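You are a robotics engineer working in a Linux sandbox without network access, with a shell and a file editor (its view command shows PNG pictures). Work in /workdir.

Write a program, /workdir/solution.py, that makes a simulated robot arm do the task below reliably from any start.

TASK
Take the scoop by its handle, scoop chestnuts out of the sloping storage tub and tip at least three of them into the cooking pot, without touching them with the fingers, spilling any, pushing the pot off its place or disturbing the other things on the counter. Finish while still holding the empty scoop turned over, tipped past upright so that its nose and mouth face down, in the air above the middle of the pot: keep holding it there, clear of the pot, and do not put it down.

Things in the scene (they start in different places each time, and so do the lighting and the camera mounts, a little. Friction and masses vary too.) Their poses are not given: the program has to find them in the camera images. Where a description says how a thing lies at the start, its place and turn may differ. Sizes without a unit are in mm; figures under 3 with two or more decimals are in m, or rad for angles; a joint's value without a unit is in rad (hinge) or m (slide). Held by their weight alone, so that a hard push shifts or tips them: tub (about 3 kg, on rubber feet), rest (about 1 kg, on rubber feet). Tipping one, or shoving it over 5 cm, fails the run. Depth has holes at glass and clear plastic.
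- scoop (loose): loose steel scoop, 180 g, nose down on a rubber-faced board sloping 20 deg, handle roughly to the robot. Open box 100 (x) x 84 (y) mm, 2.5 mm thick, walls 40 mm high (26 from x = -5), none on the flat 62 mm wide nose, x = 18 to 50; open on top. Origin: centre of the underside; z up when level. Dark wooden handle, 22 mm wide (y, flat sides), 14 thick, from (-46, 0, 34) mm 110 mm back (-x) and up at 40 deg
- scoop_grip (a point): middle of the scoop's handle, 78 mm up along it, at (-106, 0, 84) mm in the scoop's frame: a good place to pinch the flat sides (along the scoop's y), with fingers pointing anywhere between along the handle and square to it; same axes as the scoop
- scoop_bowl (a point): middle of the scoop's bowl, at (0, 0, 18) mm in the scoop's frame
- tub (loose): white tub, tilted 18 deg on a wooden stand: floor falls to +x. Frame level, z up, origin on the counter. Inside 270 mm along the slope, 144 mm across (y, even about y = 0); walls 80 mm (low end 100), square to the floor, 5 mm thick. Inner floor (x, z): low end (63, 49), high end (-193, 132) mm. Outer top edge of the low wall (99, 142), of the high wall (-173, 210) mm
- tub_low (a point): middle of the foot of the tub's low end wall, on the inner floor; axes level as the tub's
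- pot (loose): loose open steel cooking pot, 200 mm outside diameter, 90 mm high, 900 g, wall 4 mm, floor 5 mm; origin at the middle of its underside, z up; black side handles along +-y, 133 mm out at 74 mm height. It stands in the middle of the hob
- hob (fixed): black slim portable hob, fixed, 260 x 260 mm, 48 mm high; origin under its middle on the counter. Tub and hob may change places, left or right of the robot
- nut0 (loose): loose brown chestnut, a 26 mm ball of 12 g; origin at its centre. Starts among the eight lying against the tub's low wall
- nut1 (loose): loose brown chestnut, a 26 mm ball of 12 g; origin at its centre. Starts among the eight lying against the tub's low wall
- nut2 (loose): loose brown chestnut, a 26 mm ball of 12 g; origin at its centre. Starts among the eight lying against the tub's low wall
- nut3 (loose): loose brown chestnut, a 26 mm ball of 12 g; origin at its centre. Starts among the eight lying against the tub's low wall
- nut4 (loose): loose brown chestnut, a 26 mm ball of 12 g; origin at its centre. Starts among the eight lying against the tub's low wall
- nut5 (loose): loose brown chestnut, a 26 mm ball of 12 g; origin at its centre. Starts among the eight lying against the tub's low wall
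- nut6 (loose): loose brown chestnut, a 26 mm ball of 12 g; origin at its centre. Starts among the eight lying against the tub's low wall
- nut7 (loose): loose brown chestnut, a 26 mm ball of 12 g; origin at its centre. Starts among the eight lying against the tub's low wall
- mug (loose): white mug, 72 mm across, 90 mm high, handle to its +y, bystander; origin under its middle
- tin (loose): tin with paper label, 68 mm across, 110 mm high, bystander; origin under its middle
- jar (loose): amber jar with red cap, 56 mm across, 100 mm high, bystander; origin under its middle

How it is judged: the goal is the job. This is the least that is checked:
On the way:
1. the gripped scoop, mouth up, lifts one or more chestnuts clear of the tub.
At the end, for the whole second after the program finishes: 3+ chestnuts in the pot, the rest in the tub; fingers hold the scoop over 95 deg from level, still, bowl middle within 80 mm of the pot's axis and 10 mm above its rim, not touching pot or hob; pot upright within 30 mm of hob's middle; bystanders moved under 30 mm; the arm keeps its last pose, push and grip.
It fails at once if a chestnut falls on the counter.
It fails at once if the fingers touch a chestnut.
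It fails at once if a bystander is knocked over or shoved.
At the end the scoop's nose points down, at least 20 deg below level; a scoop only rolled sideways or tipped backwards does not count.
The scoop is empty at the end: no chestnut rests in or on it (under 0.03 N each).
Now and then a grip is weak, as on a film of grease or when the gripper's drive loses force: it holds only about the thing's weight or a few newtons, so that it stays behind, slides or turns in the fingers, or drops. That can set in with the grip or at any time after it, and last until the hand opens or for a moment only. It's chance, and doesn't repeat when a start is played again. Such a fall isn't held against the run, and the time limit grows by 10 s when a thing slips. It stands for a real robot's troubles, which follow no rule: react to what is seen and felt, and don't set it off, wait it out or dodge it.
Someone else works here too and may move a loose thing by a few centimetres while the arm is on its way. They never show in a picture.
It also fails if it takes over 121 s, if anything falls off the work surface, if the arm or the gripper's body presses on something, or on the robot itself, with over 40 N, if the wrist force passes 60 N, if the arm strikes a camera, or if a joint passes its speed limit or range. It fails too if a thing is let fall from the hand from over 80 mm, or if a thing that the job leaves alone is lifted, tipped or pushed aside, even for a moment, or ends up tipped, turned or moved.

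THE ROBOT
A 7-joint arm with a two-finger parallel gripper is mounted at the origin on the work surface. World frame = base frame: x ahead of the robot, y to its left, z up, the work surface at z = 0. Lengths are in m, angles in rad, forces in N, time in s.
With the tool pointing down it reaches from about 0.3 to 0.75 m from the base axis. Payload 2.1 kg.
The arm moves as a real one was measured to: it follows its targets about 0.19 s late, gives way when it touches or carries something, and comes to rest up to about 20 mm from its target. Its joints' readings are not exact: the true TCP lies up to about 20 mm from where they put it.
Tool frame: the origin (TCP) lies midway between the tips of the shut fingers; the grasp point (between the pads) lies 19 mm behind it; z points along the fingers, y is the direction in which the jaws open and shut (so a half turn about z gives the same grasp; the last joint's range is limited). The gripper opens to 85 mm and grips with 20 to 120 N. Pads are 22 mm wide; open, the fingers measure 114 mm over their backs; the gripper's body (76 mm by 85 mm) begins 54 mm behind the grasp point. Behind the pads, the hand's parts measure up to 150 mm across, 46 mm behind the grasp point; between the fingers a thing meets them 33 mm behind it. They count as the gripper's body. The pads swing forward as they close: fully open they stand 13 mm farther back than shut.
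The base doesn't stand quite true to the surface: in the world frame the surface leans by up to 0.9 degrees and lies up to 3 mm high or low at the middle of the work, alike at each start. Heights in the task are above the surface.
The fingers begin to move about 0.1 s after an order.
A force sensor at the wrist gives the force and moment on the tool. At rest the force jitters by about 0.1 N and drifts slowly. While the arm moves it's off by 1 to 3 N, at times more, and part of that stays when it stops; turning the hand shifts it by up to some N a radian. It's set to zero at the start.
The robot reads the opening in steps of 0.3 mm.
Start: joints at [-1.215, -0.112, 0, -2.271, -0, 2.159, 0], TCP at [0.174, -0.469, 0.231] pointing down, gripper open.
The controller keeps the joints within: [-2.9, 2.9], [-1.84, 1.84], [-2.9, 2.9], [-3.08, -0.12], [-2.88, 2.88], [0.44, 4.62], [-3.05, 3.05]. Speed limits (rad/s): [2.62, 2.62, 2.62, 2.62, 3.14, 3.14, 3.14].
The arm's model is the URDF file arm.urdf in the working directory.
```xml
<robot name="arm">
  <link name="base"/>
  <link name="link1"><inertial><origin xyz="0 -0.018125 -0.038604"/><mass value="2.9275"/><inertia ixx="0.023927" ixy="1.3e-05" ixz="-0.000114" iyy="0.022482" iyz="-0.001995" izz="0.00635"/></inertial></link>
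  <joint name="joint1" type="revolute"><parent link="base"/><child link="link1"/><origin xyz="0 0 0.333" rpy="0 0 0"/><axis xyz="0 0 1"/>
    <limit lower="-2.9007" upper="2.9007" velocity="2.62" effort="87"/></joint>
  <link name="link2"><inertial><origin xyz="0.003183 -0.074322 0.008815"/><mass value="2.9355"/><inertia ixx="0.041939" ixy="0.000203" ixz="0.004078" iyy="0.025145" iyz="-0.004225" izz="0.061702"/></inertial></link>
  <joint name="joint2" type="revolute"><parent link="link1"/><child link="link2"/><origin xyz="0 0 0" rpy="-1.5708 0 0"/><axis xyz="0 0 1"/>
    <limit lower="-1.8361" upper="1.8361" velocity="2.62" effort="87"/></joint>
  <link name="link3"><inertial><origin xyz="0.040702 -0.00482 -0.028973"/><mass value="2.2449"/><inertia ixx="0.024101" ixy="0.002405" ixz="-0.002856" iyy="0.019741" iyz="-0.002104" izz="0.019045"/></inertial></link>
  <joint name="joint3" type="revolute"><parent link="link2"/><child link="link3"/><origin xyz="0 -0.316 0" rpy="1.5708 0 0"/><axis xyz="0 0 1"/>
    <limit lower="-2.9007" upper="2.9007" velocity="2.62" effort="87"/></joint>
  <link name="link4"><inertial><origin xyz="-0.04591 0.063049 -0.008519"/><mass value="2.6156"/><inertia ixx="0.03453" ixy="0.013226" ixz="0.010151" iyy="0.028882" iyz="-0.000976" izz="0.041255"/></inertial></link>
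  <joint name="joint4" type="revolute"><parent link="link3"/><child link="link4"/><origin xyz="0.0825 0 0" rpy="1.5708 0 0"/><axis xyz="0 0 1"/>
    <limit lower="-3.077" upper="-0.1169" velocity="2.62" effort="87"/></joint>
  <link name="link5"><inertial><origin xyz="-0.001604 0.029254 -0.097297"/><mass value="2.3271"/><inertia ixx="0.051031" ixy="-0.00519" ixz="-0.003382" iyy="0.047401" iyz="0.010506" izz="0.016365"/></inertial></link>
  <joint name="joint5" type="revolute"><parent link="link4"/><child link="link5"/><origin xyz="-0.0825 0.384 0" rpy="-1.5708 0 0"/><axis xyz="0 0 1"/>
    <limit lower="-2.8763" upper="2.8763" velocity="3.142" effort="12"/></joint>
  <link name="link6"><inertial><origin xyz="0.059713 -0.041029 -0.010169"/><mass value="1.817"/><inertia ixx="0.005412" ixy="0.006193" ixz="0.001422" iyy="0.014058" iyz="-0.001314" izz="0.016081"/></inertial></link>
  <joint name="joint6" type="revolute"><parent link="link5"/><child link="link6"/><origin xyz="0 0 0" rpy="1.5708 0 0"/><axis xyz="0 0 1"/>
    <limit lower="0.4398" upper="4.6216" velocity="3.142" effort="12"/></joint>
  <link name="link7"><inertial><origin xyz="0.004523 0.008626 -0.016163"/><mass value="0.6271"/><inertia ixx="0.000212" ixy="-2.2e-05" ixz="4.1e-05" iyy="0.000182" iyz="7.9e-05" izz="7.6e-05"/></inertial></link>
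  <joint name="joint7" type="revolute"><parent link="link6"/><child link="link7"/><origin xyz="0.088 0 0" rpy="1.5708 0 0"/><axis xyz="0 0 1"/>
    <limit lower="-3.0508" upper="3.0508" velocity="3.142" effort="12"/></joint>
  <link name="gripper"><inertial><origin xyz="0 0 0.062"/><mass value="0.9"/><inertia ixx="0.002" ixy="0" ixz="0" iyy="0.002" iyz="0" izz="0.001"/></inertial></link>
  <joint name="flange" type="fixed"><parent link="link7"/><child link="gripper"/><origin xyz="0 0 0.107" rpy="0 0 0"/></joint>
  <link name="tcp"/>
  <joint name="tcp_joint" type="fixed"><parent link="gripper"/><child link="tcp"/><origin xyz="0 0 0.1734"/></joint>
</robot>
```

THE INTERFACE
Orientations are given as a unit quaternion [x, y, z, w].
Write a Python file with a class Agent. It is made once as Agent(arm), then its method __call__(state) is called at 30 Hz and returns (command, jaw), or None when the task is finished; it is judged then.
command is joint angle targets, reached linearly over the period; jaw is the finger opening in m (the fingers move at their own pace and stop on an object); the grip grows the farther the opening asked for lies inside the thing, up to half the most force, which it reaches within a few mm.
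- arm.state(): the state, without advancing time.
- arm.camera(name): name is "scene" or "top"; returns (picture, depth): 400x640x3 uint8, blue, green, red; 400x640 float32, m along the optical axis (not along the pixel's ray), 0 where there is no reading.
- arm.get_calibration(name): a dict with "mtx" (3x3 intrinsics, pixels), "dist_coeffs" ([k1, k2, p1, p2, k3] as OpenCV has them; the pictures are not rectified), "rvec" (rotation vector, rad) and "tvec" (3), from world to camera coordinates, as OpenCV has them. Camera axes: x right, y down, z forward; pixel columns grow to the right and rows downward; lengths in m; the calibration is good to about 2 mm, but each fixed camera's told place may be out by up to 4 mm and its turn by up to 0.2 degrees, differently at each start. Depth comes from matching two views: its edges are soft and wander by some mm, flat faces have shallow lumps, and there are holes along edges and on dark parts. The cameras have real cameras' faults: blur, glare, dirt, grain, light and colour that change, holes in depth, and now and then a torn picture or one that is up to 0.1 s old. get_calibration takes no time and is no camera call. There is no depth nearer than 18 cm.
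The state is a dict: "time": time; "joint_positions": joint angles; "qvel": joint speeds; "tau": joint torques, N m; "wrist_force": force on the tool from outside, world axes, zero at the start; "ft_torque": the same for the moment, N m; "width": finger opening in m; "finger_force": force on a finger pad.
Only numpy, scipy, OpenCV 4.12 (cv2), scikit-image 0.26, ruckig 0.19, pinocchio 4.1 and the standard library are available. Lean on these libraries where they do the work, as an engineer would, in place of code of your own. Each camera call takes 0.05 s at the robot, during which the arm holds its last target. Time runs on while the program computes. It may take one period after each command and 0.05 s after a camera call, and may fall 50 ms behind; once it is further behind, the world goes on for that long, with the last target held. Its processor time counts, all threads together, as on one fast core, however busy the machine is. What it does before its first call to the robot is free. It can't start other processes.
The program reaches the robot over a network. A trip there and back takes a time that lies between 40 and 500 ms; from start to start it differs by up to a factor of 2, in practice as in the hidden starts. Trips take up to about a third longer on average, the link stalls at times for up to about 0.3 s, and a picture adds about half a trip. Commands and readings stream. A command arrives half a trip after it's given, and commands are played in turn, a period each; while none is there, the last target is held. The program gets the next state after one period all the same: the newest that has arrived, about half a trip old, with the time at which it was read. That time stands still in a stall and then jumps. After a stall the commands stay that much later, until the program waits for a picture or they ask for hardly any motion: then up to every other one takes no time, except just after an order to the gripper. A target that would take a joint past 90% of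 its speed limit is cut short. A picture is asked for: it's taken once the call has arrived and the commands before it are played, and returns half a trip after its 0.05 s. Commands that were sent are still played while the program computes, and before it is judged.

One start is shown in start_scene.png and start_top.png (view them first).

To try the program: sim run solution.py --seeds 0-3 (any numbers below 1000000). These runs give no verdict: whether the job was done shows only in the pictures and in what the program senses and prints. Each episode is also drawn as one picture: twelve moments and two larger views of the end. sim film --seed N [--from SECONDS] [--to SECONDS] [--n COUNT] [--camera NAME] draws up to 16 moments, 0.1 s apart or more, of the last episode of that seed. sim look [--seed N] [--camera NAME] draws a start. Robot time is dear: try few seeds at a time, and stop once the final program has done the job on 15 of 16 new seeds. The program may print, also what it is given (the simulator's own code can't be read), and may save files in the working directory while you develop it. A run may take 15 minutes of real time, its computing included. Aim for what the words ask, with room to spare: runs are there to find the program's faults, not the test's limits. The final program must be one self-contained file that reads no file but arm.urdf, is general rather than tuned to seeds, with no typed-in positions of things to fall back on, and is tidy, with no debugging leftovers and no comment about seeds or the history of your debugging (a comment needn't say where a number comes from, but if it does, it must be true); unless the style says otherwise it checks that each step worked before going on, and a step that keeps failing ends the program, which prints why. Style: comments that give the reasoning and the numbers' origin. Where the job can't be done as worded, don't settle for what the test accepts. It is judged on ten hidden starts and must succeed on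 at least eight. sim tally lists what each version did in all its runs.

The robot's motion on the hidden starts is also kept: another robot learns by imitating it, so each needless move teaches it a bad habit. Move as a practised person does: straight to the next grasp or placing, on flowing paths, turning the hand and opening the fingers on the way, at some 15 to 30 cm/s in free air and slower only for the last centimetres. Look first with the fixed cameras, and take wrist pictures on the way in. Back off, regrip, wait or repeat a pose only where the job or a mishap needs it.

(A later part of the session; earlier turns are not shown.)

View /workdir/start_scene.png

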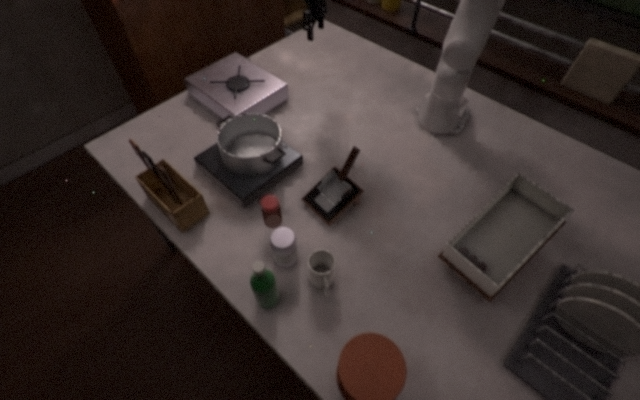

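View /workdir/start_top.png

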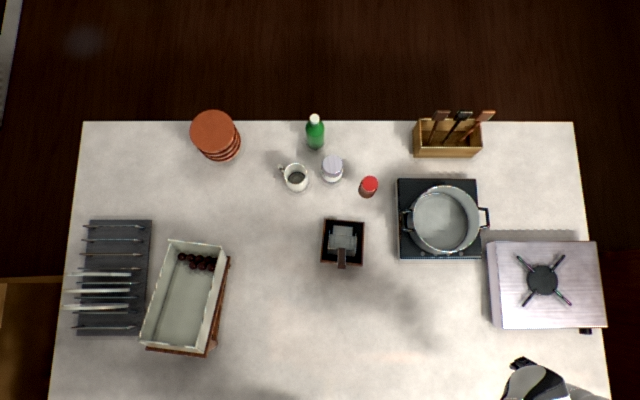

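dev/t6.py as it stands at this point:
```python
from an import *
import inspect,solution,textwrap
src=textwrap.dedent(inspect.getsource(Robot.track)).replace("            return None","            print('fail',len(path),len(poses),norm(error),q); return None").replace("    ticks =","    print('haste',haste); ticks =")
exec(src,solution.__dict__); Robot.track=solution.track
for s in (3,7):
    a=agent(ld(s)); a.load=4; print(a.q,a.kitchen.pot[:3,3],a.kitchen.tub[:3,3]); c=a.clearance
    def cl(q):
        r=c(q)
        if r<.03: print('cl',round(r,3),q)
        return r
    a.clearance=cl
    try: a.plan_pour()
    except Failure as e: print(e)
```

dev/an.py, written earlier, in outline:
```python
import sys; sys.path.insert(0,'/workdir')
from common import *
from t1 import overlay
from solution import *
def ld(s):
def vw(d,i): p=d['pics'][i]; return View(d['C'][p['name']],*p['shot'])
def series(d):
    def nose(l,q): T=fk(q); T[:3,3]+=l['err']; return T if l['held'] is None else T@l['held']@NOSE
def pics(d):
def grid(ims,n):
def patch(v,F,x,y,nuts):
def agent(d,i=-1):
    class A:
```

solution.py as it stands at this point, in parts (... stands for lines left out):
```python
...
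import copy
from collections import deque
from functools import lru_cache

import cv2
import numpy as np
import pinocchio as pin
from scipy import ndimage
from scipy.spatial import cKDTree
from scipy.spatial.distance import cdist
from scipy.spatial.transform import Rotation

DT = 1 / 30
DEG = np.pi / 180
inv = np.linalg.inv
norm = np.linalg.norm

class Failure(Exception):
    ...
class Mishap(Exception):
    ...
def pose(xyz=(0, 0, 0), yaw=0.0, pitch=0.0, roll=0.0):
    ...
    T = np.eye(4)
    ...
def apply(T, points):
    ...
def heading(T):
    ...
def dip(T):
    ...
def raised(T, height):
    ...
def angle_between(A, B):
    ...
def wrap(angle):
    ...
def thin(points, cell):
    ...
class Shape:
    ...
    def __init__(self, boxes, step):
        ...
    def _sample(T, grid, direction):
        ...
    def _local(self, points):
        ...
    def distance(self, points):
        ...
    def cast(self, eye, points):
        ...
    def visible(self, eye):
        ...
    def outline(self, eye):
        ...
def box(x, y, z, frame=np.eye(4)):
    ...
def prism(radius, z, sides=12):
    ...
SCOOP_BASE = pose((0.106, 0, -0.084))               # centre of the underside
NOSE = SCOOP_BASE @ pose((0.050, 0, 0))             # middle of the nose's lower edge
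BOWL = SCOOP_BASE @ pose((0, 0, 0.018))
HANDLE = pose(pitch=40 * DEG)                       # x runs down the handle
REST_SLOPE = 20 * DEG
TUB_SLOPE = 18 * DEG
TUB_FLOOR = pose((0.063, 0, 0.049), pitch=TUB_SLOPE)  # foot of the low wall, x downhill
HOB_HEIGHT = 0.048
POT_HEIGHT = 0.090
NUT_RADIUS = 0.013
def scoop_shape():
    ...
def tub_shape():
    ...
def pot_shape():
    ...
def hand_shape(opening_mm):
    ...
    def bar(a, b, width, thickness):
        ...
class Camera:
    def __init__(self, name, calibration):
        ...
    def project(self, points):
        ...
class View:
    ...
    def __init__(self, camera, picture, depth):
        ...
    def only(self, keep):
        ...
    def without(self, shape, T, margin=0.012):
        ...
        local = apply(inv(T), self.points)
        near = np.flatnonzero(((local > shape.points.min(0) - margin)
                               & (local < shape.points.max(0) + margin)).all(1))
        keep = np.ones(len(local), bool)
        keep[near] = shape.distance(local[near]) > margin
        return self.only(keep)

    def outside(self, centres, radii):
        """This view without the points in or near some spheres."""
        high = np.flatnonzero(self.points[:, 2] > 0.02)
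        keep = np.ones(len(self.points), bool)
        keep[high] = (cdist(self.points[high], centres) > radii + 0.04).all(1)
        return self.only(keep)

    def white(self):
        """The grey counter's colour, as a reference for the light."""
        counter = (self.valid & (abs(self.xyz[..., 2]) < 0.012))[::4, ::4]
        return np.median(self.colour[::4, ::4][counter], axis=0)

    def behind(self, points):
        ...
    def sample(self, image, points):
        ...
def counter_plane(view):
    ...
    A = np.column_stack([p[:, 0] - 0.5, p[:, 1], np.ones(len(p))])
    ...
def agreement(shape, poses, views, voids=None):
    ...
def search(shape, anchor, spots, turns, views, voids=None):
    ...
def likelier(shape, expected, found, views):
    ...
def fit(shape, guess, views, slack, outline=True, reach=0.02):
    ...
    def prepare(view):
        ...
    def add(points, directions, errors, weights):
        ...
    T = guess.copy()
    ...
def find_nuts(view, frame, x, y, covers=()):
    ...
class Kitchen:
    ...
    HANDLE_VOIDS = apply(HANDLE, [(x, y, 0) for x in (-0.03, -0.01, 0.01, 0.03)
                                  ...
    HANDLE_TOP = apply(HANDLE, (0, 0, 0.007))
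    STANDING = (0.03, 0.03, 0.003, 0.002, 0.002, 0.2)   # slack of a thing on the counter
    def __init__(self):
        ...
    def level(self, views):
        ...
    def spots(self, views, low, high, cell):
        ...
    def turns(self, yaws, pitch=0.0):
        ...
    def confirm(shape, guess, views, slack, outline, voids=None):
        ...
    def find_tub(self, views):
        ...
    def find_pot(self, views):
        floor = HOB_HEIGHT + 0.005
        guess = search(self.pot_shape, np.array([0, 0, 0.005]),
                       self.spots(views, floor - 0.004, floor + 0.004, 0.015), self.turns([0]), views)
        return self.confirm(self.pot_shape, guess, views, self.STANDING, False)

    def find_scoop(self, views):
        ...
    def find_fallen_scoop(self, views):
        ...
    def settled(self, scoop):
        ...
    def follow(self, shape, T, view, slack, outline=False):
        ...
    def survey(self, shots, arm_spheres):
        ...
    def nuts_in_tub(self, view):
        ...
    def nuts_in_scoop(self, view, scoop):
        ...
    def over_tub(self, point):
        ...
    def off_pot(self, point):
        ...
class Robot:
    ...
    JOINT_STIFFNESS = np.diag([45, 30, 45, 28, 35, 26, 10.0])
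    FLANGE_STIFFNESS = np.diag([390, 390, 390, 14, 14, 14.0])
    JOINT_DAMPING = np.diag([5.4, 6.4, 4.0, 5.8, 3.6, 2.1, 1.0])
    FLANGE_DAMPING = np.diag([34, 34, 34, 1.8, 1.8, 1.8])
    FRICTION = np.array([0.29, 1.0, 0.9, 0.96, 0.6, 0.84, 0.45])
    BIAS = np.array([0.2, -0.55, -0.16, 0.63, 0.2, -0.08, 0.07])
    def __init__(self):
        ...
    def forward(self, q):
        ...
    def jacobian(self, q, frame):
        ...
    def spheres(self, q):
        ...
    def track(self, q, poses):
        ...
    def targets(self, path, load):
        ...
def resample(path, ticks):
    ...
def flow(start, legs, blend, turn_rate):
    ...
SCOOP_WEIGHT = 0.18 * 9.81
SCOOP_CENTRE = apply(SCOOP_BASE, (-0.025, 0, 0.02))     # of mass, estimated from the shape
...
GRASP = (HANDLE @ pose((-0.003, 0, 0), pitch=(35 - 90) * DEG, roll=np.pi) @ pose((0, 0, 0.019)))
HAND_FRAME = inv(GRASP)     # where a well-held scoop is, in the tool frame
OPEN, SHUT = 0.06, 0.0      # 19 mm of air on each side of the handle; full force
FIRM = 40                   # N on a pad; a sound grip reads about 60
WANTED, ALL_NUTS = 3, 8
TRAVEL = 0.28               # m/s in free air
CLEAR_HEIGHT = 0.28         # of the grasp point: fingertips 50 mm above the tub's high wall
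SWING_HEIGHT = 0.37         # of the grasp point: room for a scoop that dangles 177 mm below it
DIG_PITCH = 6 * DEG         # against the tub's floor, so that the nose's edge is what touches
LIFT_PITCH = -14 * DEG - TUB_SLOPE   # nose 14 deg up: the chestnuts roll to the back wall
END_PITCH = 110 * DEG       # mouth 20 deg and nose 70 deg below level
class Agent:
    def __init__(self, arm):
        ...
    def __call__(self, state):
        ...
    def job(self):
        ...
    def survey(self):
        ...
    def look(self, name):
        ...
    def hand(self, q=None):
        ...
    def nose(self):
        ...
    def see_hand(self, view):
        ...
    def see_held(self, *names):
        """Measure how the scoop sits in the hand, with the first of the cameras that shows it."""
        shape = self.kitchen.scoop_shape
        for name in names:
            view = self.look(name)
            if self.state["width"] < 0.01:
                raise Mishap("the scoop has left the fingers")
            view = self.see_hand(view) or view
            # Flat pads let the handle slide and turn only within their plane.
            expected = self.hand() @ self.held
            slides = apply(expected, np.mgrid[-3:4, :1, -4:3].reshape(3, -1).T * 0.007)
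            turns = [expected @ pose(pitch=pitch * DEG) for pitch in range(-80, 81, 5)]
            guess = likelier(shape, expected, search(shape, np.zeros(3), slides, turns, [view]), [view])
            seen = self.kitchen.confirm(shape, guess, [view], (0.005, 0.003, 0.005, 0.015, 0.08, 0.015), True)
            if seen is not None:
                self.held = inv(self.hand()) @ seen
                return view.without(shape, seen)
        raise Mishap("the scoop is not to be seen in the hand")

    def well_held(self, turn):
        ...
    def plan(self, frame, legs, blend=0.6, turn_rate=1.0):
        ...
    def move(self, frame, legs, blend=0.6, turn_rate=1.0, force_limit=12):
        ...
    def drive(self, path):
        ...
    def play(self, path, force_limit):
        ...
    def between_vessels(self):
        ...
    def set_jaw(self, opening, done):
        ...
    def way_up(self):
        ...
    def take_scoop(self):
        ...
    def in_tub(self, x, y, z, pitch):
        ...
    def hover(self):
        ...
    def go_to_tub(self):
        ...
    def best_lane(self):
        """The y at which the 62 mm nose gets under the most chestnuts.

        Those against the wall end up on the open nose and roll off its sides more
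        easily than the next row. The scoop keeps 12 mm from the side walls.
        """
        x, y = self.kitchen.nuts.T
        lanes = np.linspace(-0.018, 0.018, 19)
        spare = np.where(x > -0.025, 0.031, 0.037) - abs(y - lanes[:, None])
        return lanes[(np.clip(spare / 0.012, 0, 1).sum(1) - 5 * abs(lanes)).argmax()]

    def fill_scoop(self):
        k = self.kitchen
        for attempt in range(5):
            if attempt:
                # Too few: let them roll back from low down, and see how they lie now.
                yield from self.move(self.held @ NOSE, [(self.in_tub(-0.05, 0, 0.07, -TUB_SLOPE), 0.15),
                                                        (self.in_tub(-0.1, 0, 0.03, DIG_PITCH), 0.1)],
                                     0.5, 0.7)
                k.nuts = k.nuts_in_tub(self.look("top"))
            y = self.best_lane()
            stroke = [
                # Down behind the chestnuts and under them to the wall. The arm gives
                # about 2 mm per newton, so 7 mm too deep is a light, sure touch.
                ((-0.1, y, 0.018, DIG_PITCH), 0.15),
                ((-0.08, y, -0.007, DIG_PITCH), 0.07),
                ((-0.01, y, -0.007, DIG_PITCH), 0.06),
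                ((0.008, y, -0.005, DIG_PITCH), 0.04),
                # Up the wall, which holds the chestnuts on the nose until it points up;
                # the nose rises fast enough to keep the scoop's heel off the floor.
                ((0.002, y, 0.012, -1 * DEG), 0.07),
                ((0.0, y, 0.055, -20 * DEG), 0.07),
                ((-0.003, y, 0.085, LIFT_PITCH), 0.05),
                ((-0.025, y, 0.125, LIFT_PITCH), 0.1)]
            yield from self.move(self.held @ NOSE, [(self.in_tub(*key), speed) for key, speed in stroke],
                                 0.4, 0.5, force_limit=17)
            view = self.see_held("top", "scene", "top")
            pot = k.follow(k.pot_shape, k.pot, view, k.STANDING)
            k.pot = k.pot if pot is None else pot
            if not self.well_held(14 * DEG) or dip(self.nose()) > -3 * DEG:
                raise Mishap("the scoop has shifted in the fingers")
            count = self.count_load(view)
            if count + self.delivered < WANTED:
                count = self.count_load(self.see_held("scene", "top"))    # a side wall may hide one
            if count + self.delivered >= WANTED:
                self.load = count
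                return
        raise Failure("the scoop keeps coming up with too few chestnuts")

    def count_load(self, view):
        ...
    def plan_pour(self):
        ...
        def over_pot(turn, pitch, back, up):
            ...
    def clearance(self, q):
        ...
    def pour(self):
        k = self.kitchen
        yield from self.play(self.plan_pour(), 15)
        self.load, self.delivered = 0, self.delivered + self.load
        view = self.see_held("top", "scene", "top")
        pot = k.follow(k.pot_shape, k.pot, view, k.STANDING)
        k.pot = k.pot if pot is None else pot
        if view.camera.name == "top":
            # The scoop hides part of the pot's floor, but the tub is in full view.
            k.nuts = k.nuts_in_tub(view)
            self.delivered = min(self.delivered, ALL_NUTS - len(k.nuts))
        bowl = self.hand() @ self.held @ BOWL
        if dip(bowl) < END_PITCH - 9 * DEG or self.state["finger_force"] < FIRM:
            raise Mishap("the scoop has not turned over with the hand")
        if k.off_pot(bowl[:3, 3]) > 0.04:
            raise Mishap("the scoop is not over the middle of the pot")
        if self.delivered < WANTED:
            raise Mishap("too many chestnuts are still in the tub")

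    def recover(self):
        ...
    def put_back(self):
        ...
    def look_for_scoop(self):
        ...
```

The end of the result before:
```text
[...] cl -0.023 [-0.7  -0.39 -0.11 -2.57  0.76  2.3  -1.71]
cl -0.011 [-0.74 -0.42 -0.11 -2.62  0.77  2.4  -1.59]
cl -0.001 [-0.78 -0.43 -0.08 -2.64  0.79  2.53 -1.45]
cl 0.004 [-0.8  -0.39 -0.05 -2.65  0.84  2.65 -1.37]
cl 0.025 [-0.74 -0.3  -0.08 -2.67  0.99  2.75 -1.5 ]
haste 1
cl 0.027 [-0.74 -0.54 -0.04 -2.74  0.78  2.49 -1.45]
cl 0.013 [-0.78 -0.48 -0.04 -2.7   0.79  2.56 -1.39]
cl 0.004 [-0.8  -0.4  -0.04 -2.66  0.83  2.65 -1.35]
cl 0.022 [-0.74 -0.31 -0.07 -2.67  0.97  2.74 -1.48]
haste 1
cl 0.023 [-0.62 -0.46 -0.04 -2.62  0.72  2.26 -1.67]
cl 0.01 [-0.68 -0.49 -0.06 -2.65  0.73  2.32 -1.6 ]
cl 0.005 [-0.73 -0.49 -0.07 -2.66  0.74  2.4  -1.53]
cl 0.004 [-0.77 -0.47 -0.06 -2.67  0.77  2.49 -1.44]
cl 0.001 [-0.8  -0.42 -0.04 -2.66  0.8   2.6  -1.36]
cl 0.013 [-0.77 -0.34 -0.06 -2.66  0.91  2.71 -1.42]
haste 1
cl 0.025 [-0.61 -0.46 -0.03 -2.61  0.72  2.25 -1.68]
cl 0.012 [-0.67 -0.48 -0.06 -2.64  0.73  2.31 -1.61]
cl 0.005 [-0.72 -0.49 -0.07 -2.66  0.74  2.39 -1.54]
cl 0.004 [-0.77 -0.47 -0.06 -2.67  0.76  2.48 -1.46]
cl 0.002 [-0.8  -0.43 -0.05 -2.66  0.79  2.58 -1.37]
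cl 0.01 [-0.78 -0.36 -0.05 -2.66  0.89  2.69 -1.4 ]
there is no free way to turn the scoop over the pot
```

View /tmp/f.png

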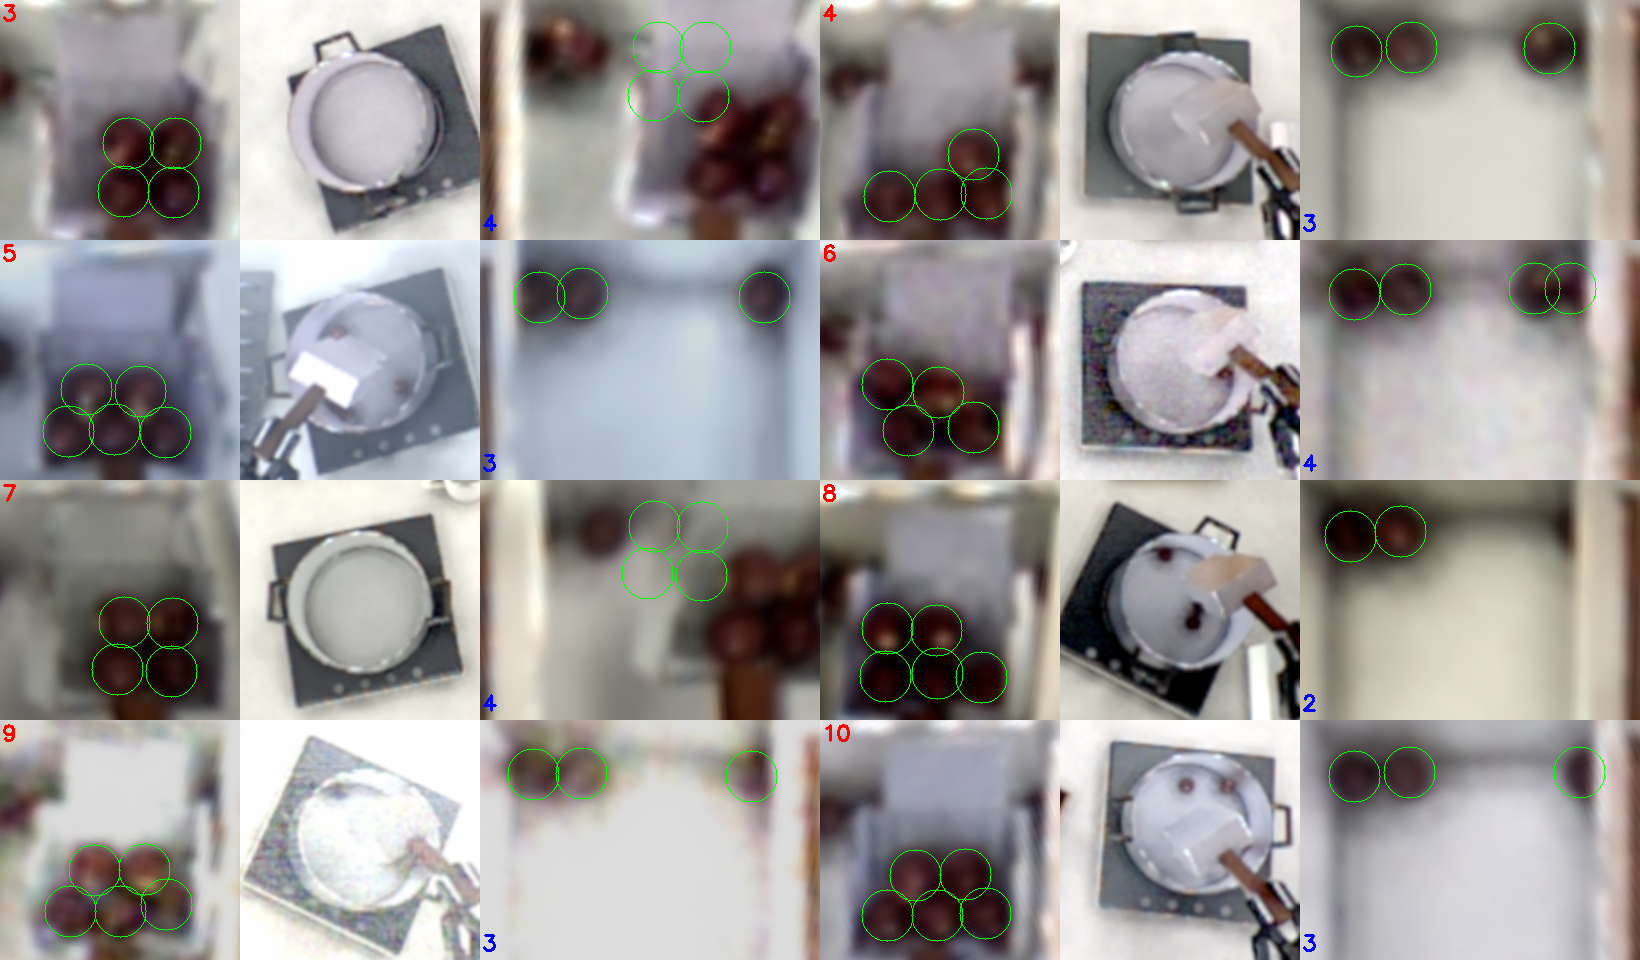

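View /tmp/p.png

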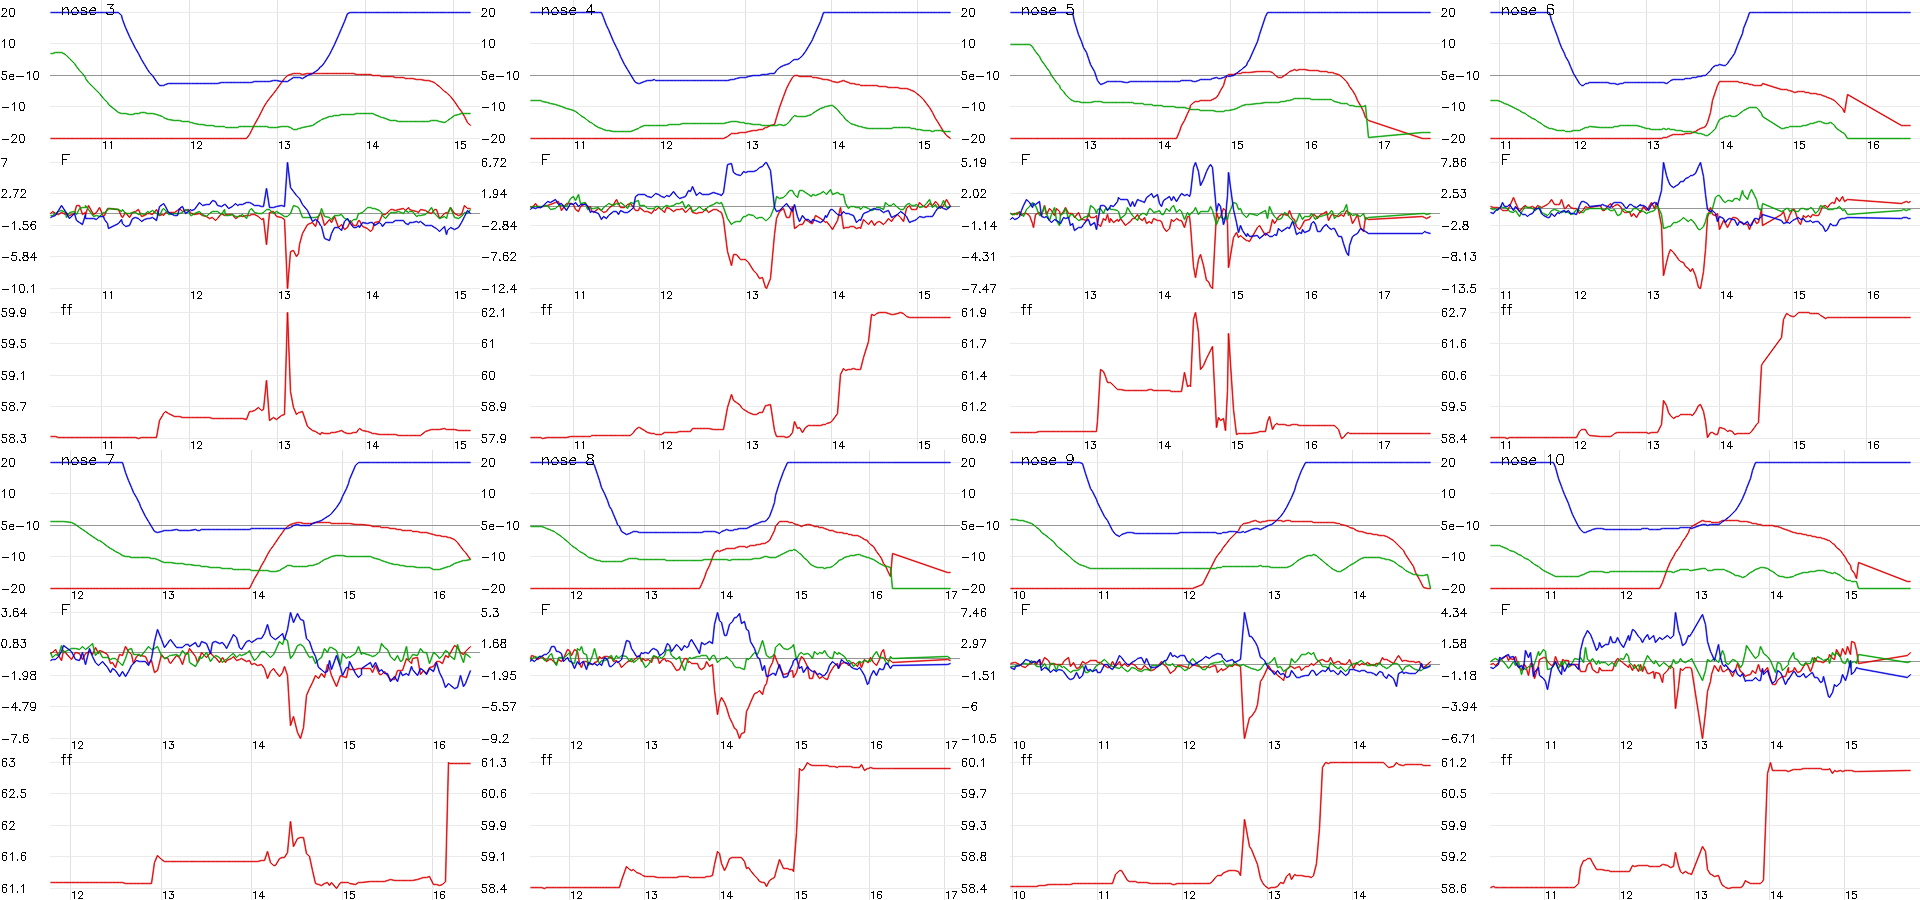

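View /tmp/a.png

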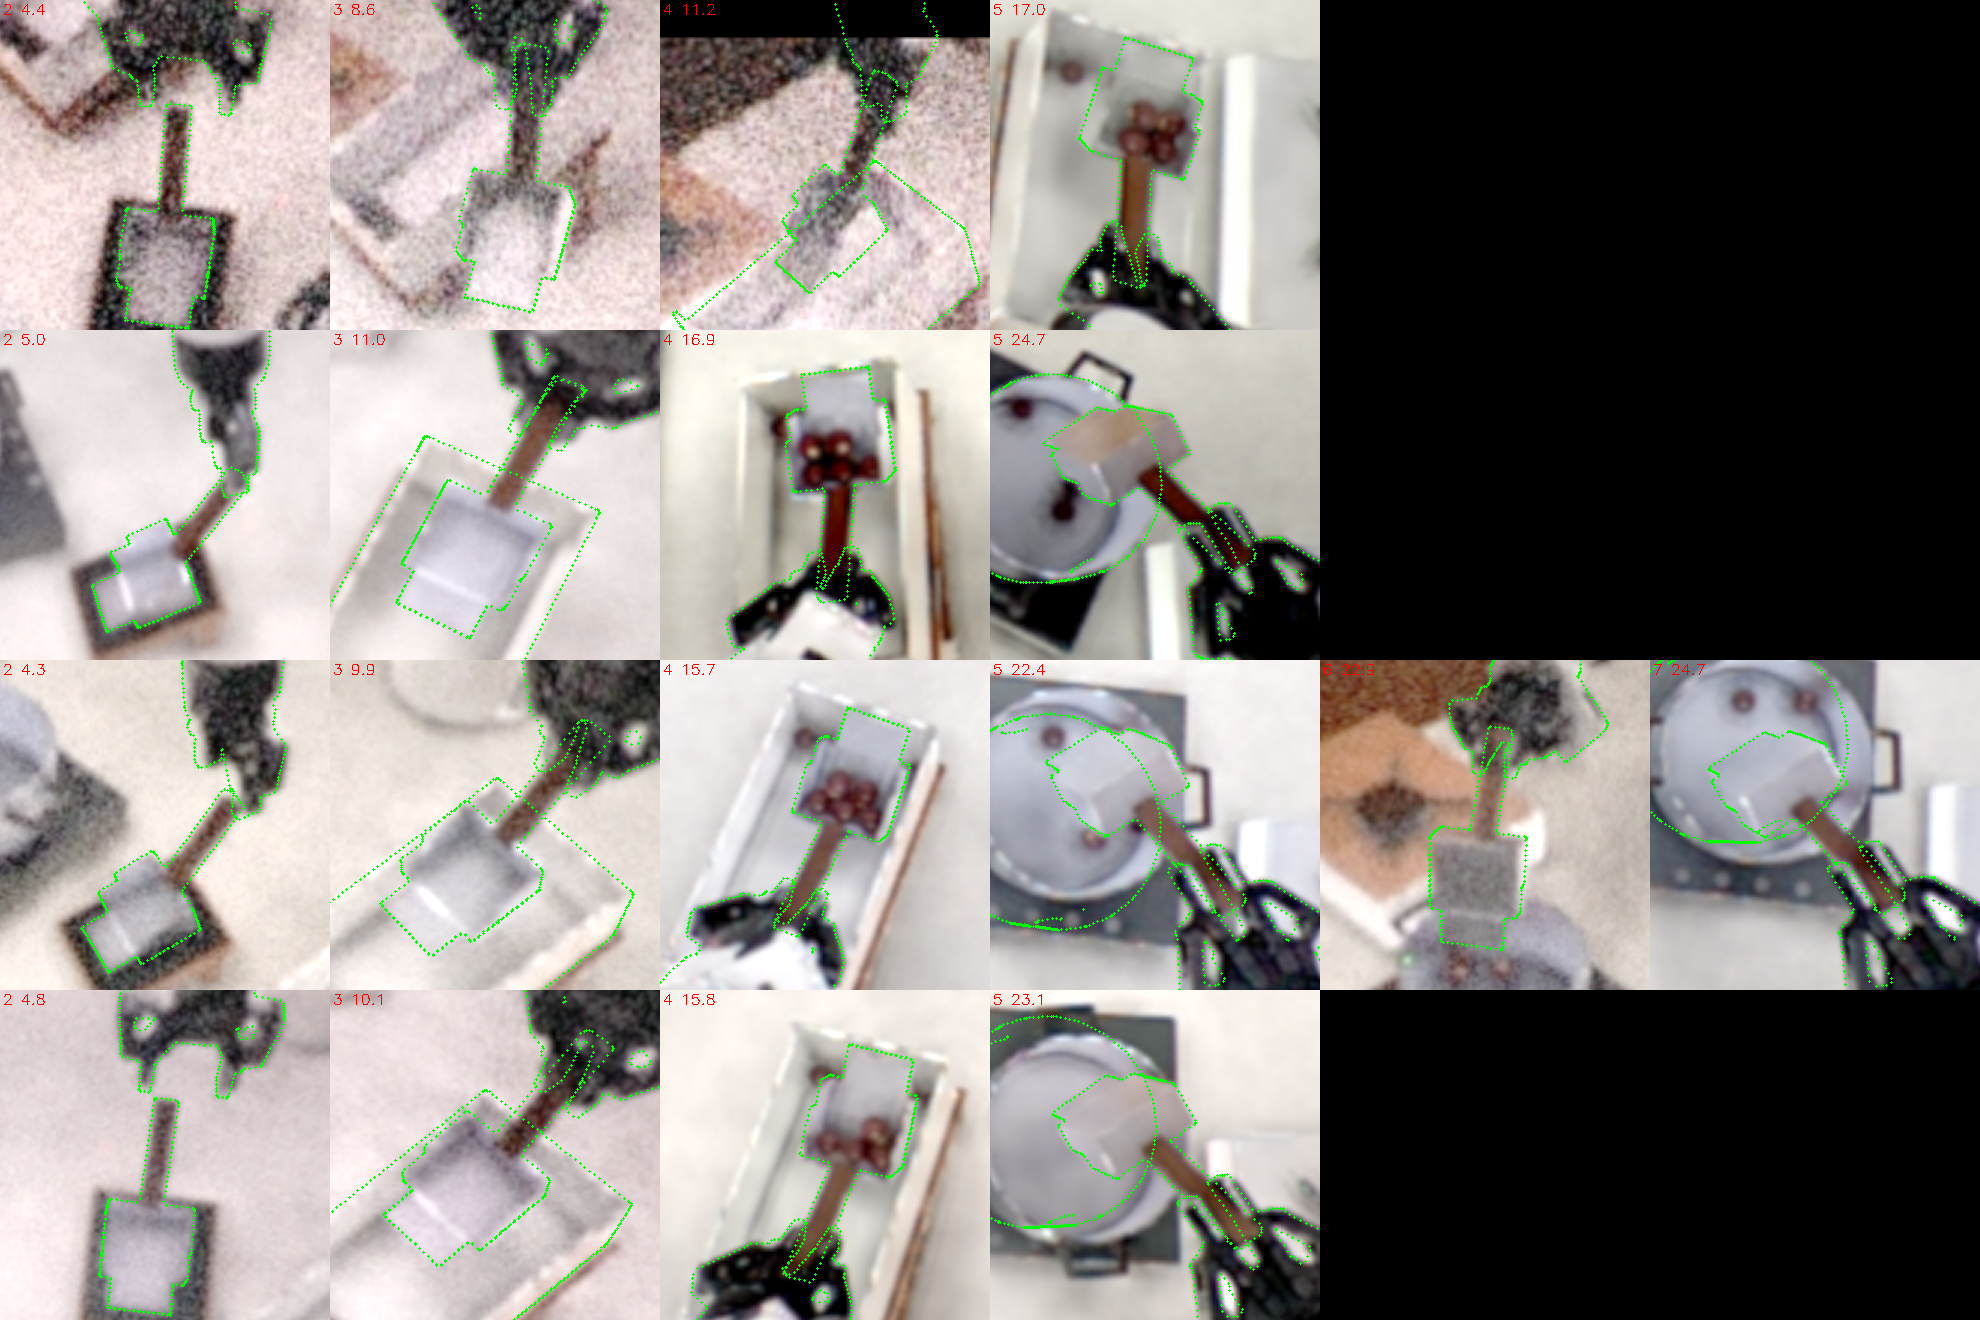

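```bash
cd /workdir; export OMP_NUM_THREADS=1 OPENBLAS_NUM_THREADS=1; cat > dev/ed.py <<'E'
def rep(a,b,n=1):
    s=open('/workdir/solution.py').read(); assert s.count(a)==n,(a,s.count(a)); open('/workdir/solution.py','w').write(s.replace(a,b))
E
cd dev; python - <<'E'
from ed import rep
rep('''    def outside(self, centres, radii):
        """This view without the points in or near some spheres."""
        high = np.flatnonzero(self.points[:, 2] > 0.02)
        keep = np.ones(len(self.points), bool)
        keep[high] = (cdist(self.points[high], centres) > radii + 0.04).all(1)
        return self.only(keep)
''','''    def beside(self, centres, radii):
        """This view without the raised points in line with some spheres.

        That takes out the arm and also the false depth that trails from its edges.
        """
        high = np.flatnonzero(self.points[:, 2] > 0.02)
        rays, centres = self.points[high] - self.camera.eye, centres - self.camera.eye
        along = rays @ centres.T / norm(rays, axis=1, keepdims=True)
        keep = np.ones(len(self.points), bool)
        keep[high] = ((centres ** 2).sum(1) - along ** 2 > (radii + 0.03) ** 2).all(1)
        return self.only(keep)
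''')
rep(".outside(",".beside(",3)
rep("from scipy.spatial.distance import cdist\n","")
rep('''        return self.confirm(self.pot_shape, guess, views, self.STANDING, False)
''','''        return None if guess is None else self.fit_pot(guess, views)

    def fit_pot(self, guess, views):
        """Fit the pot by its wall alone: in depth its floor looks just like the hob."""
        walls = [view.only(abs(view.points[:, 2] - guess[2, 3] - 0.06) < 0.035) for view in views]
        slack = (0.05, 0.05, 0.001, 0.002, 0.002, 0.002)
        guess = fit(self.pot_shape, guess, walls, slack, outline=False, reach=0.05)
        return self.confirm(self.pot_shape, guess, walls, slack, False)

    def follow_pot(self, view):
        pot = self.fit_pot(self.pot, [view])
        if pot is not None:
            self.pot = pot
''')
rep('''            pot = k.follow(k.pot_shape, k.pot, view, k.STANDING)
            k.pot = k.pot if pot is None else pot
''','''            k.follow_pot(view)
''')
rep('''        pot = k.follow(k.pot_shape, k.pot, view, k.STANDING)
        k.pot = k.pot if pot is None else pot
''','''        k.follow_pot(view)
''')
rep("np.linspace(-0.018, 0.018, 19)","np.linspace(-0.014, 0.014, 15)")
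rep("easily than the next row. The scoop keeps 12 mm from the side walls.","easily than the next row. Farther than 14 mm from the middle, the nose can\n        wedge a chestnut into the tub's corner.")
rep("< 0.18:","< 0.13:")
rep("(0.005, 0.003, 0.005, 0.015, 0.08, 0.015), True)","slack, True)")
rep('''        shape = self.kitchen.scoop_shape
        for name''','''        shape, slack = self.kitchen.scoop_shape, (0.007, 0.007, 0.007, 0.015, 0.08, 0.015)
        for name''')
E
cd ..; python dev/t6.py; cat > dev/t7.py <<'E'
from an import *
rng=np.random.default_rng(0)
def pert(T,r=.035,y=12):
    a=rng.uniform(0,7); X=pose(yaw=rng.uniform(-y,y)*DEG)@T; X[:3,3]=T[:3,3]+[r*np.cos(a),r*np.sin(a),0]; return X
e=lambda A,B:-1 if A is None else round(norm((A-B)[:3,3])*1e3)
for s in range(3,11):
    d=ld(s); a=agent(d); k=a.kitchen; o=[]
    for i,p in enumerate(d['pics']):
        if i<2: continue
        v=vw(d,i); l=d['log'][p['i']-1]; a.state=p['st']; a.hand_error=np.zeros(3); a.see_hand(v); h=a.hand_error.copy(); he=[]
        for _ in range(3):
            r=rng.normal(size=3); a.hand_error=h+.02*r/norm(r); he.append(-1 if a.see_hand(v) is None else round(norm(a.hand_error-h)*1e3))
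        a.hand_error=h; v=a.see_hand(v) or v
        if i==2: o.append(('sc',[e(k.follow(k.scoop_shape,pert(k.scoop),v,[.005]*3+[.02]*3,True),k.scoop) for _ in range(4)],he)); continue
        v=v.without(k.scoop_shape,a.hand()@l['held'])
        if p['name']=='top': o.append(('pot',[e(k.fit_pot(pert(k.pot,r),[v]),k.pot) for r in(0,.03,.03,.04)],he))
        else: o.append(('tub',[e(k.follow(k.tub_shape,pert(k.tub),v,k.STANDING),k.tub) for _ in range(4)],he))
    print(s,*o)
E
python dev/t7.py; sim film --seed 4 --from 18.5 --to 21.5 --n 16 --camera top
```

View /workdir/pics/film_22_4.png

```text
[-0.42 -0.33 -0.14 -2.7   0.71  2.64 -1.42] [0.52 0.32 0.05] [ 0.5  -0.17  0.  ]
haste 1
[-0.7  -0.25 -0.1  -2.67  1.08  2.78 -1.59] [0.57 0.23 0.05] [ 0.45 -0.34 -0.  ]
haste 1
3 ('sc', [3, 3, 3, 3], [0, 0, 0]) ('tub', [1, 1, 1, 1], [0, 0, 0]) ('pot', [2, 2, 2, 2], [1, 0, 0])
4 ('sc', [2, 2, 2, 2], [0, 0, 1]) ('tub', [0, 0, 0, 0], [0, 0, 0]) ('pot', [2, 2, 2, 2], [0, 0, 0]) ('pot', [1, 1, 1, 1], [0, 1, 1])
5 ('sc', [2, 2, 2, 2], [0, 0, 0]) ('tub', [2, 2, 2, 2], [1, 1, 1]) ('tub', [2, 2, 2, 2], [0, 0, 0]) ('pot', [2, 2, 2, 2], [0, 1, 1]) ('pot', [2, 2, -1, 2], [0, 0, 0])
6 ('sc', [3, 3, 3, 3], [0, 0, 1]) ('tub', [2, 2, 2, 2], [0, 0, 1]) ('pot', [1, 1, 2, 1], [0, 0, 0]) ('pot', [3, 3, 3, 3], [0, 0, 0])
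7 ('sc', [1, 2, 2, 2], [1, 1, 0]) ('tub', [1, 1, 1, 1], [0, 0, 0]) ('tub', [1, 1, 1, 1], [0, 3, -1]) ('pot', [2, 1, 2, 2], [0, 0, 0])
8 ('sc', [8, 7, 7, 6], [1, 0, 1]) ('tub', [1, 1, 1, 1], [0, 0, 0]) ('pot', [1, 1, 1, 1], [1, 1, 0]) ('pot', [3, 3, 3, 3], [0, 0, 1])
9 ('sc', [4, 4, 4, 4], [1, 0, 1]) ('tub', [2, 2, 2, 2], [0, 0, 0]) ('pot', [1, 1, 1, 1], [1, 0, 0]) ('pot', [1, 1, 1, 1], [0, 0, 0])
10 ('sc', [5, 5, 5, 5], [0, 0, 0]) ('tub', [1, 1, 1, 1], [0, 1, 0]) ('pot', [3, 2, 2, 3], [1, 1, 0]) ('pot', [4, -1, -1, -1], [0, 0, 0]) ('tub', [0, 0, 0, 0], [0, 0, 0]) ('pot', [3, 3, 3, 3], [0, 0, 0])
picture: /workdir/pics/part_0_4.png
```

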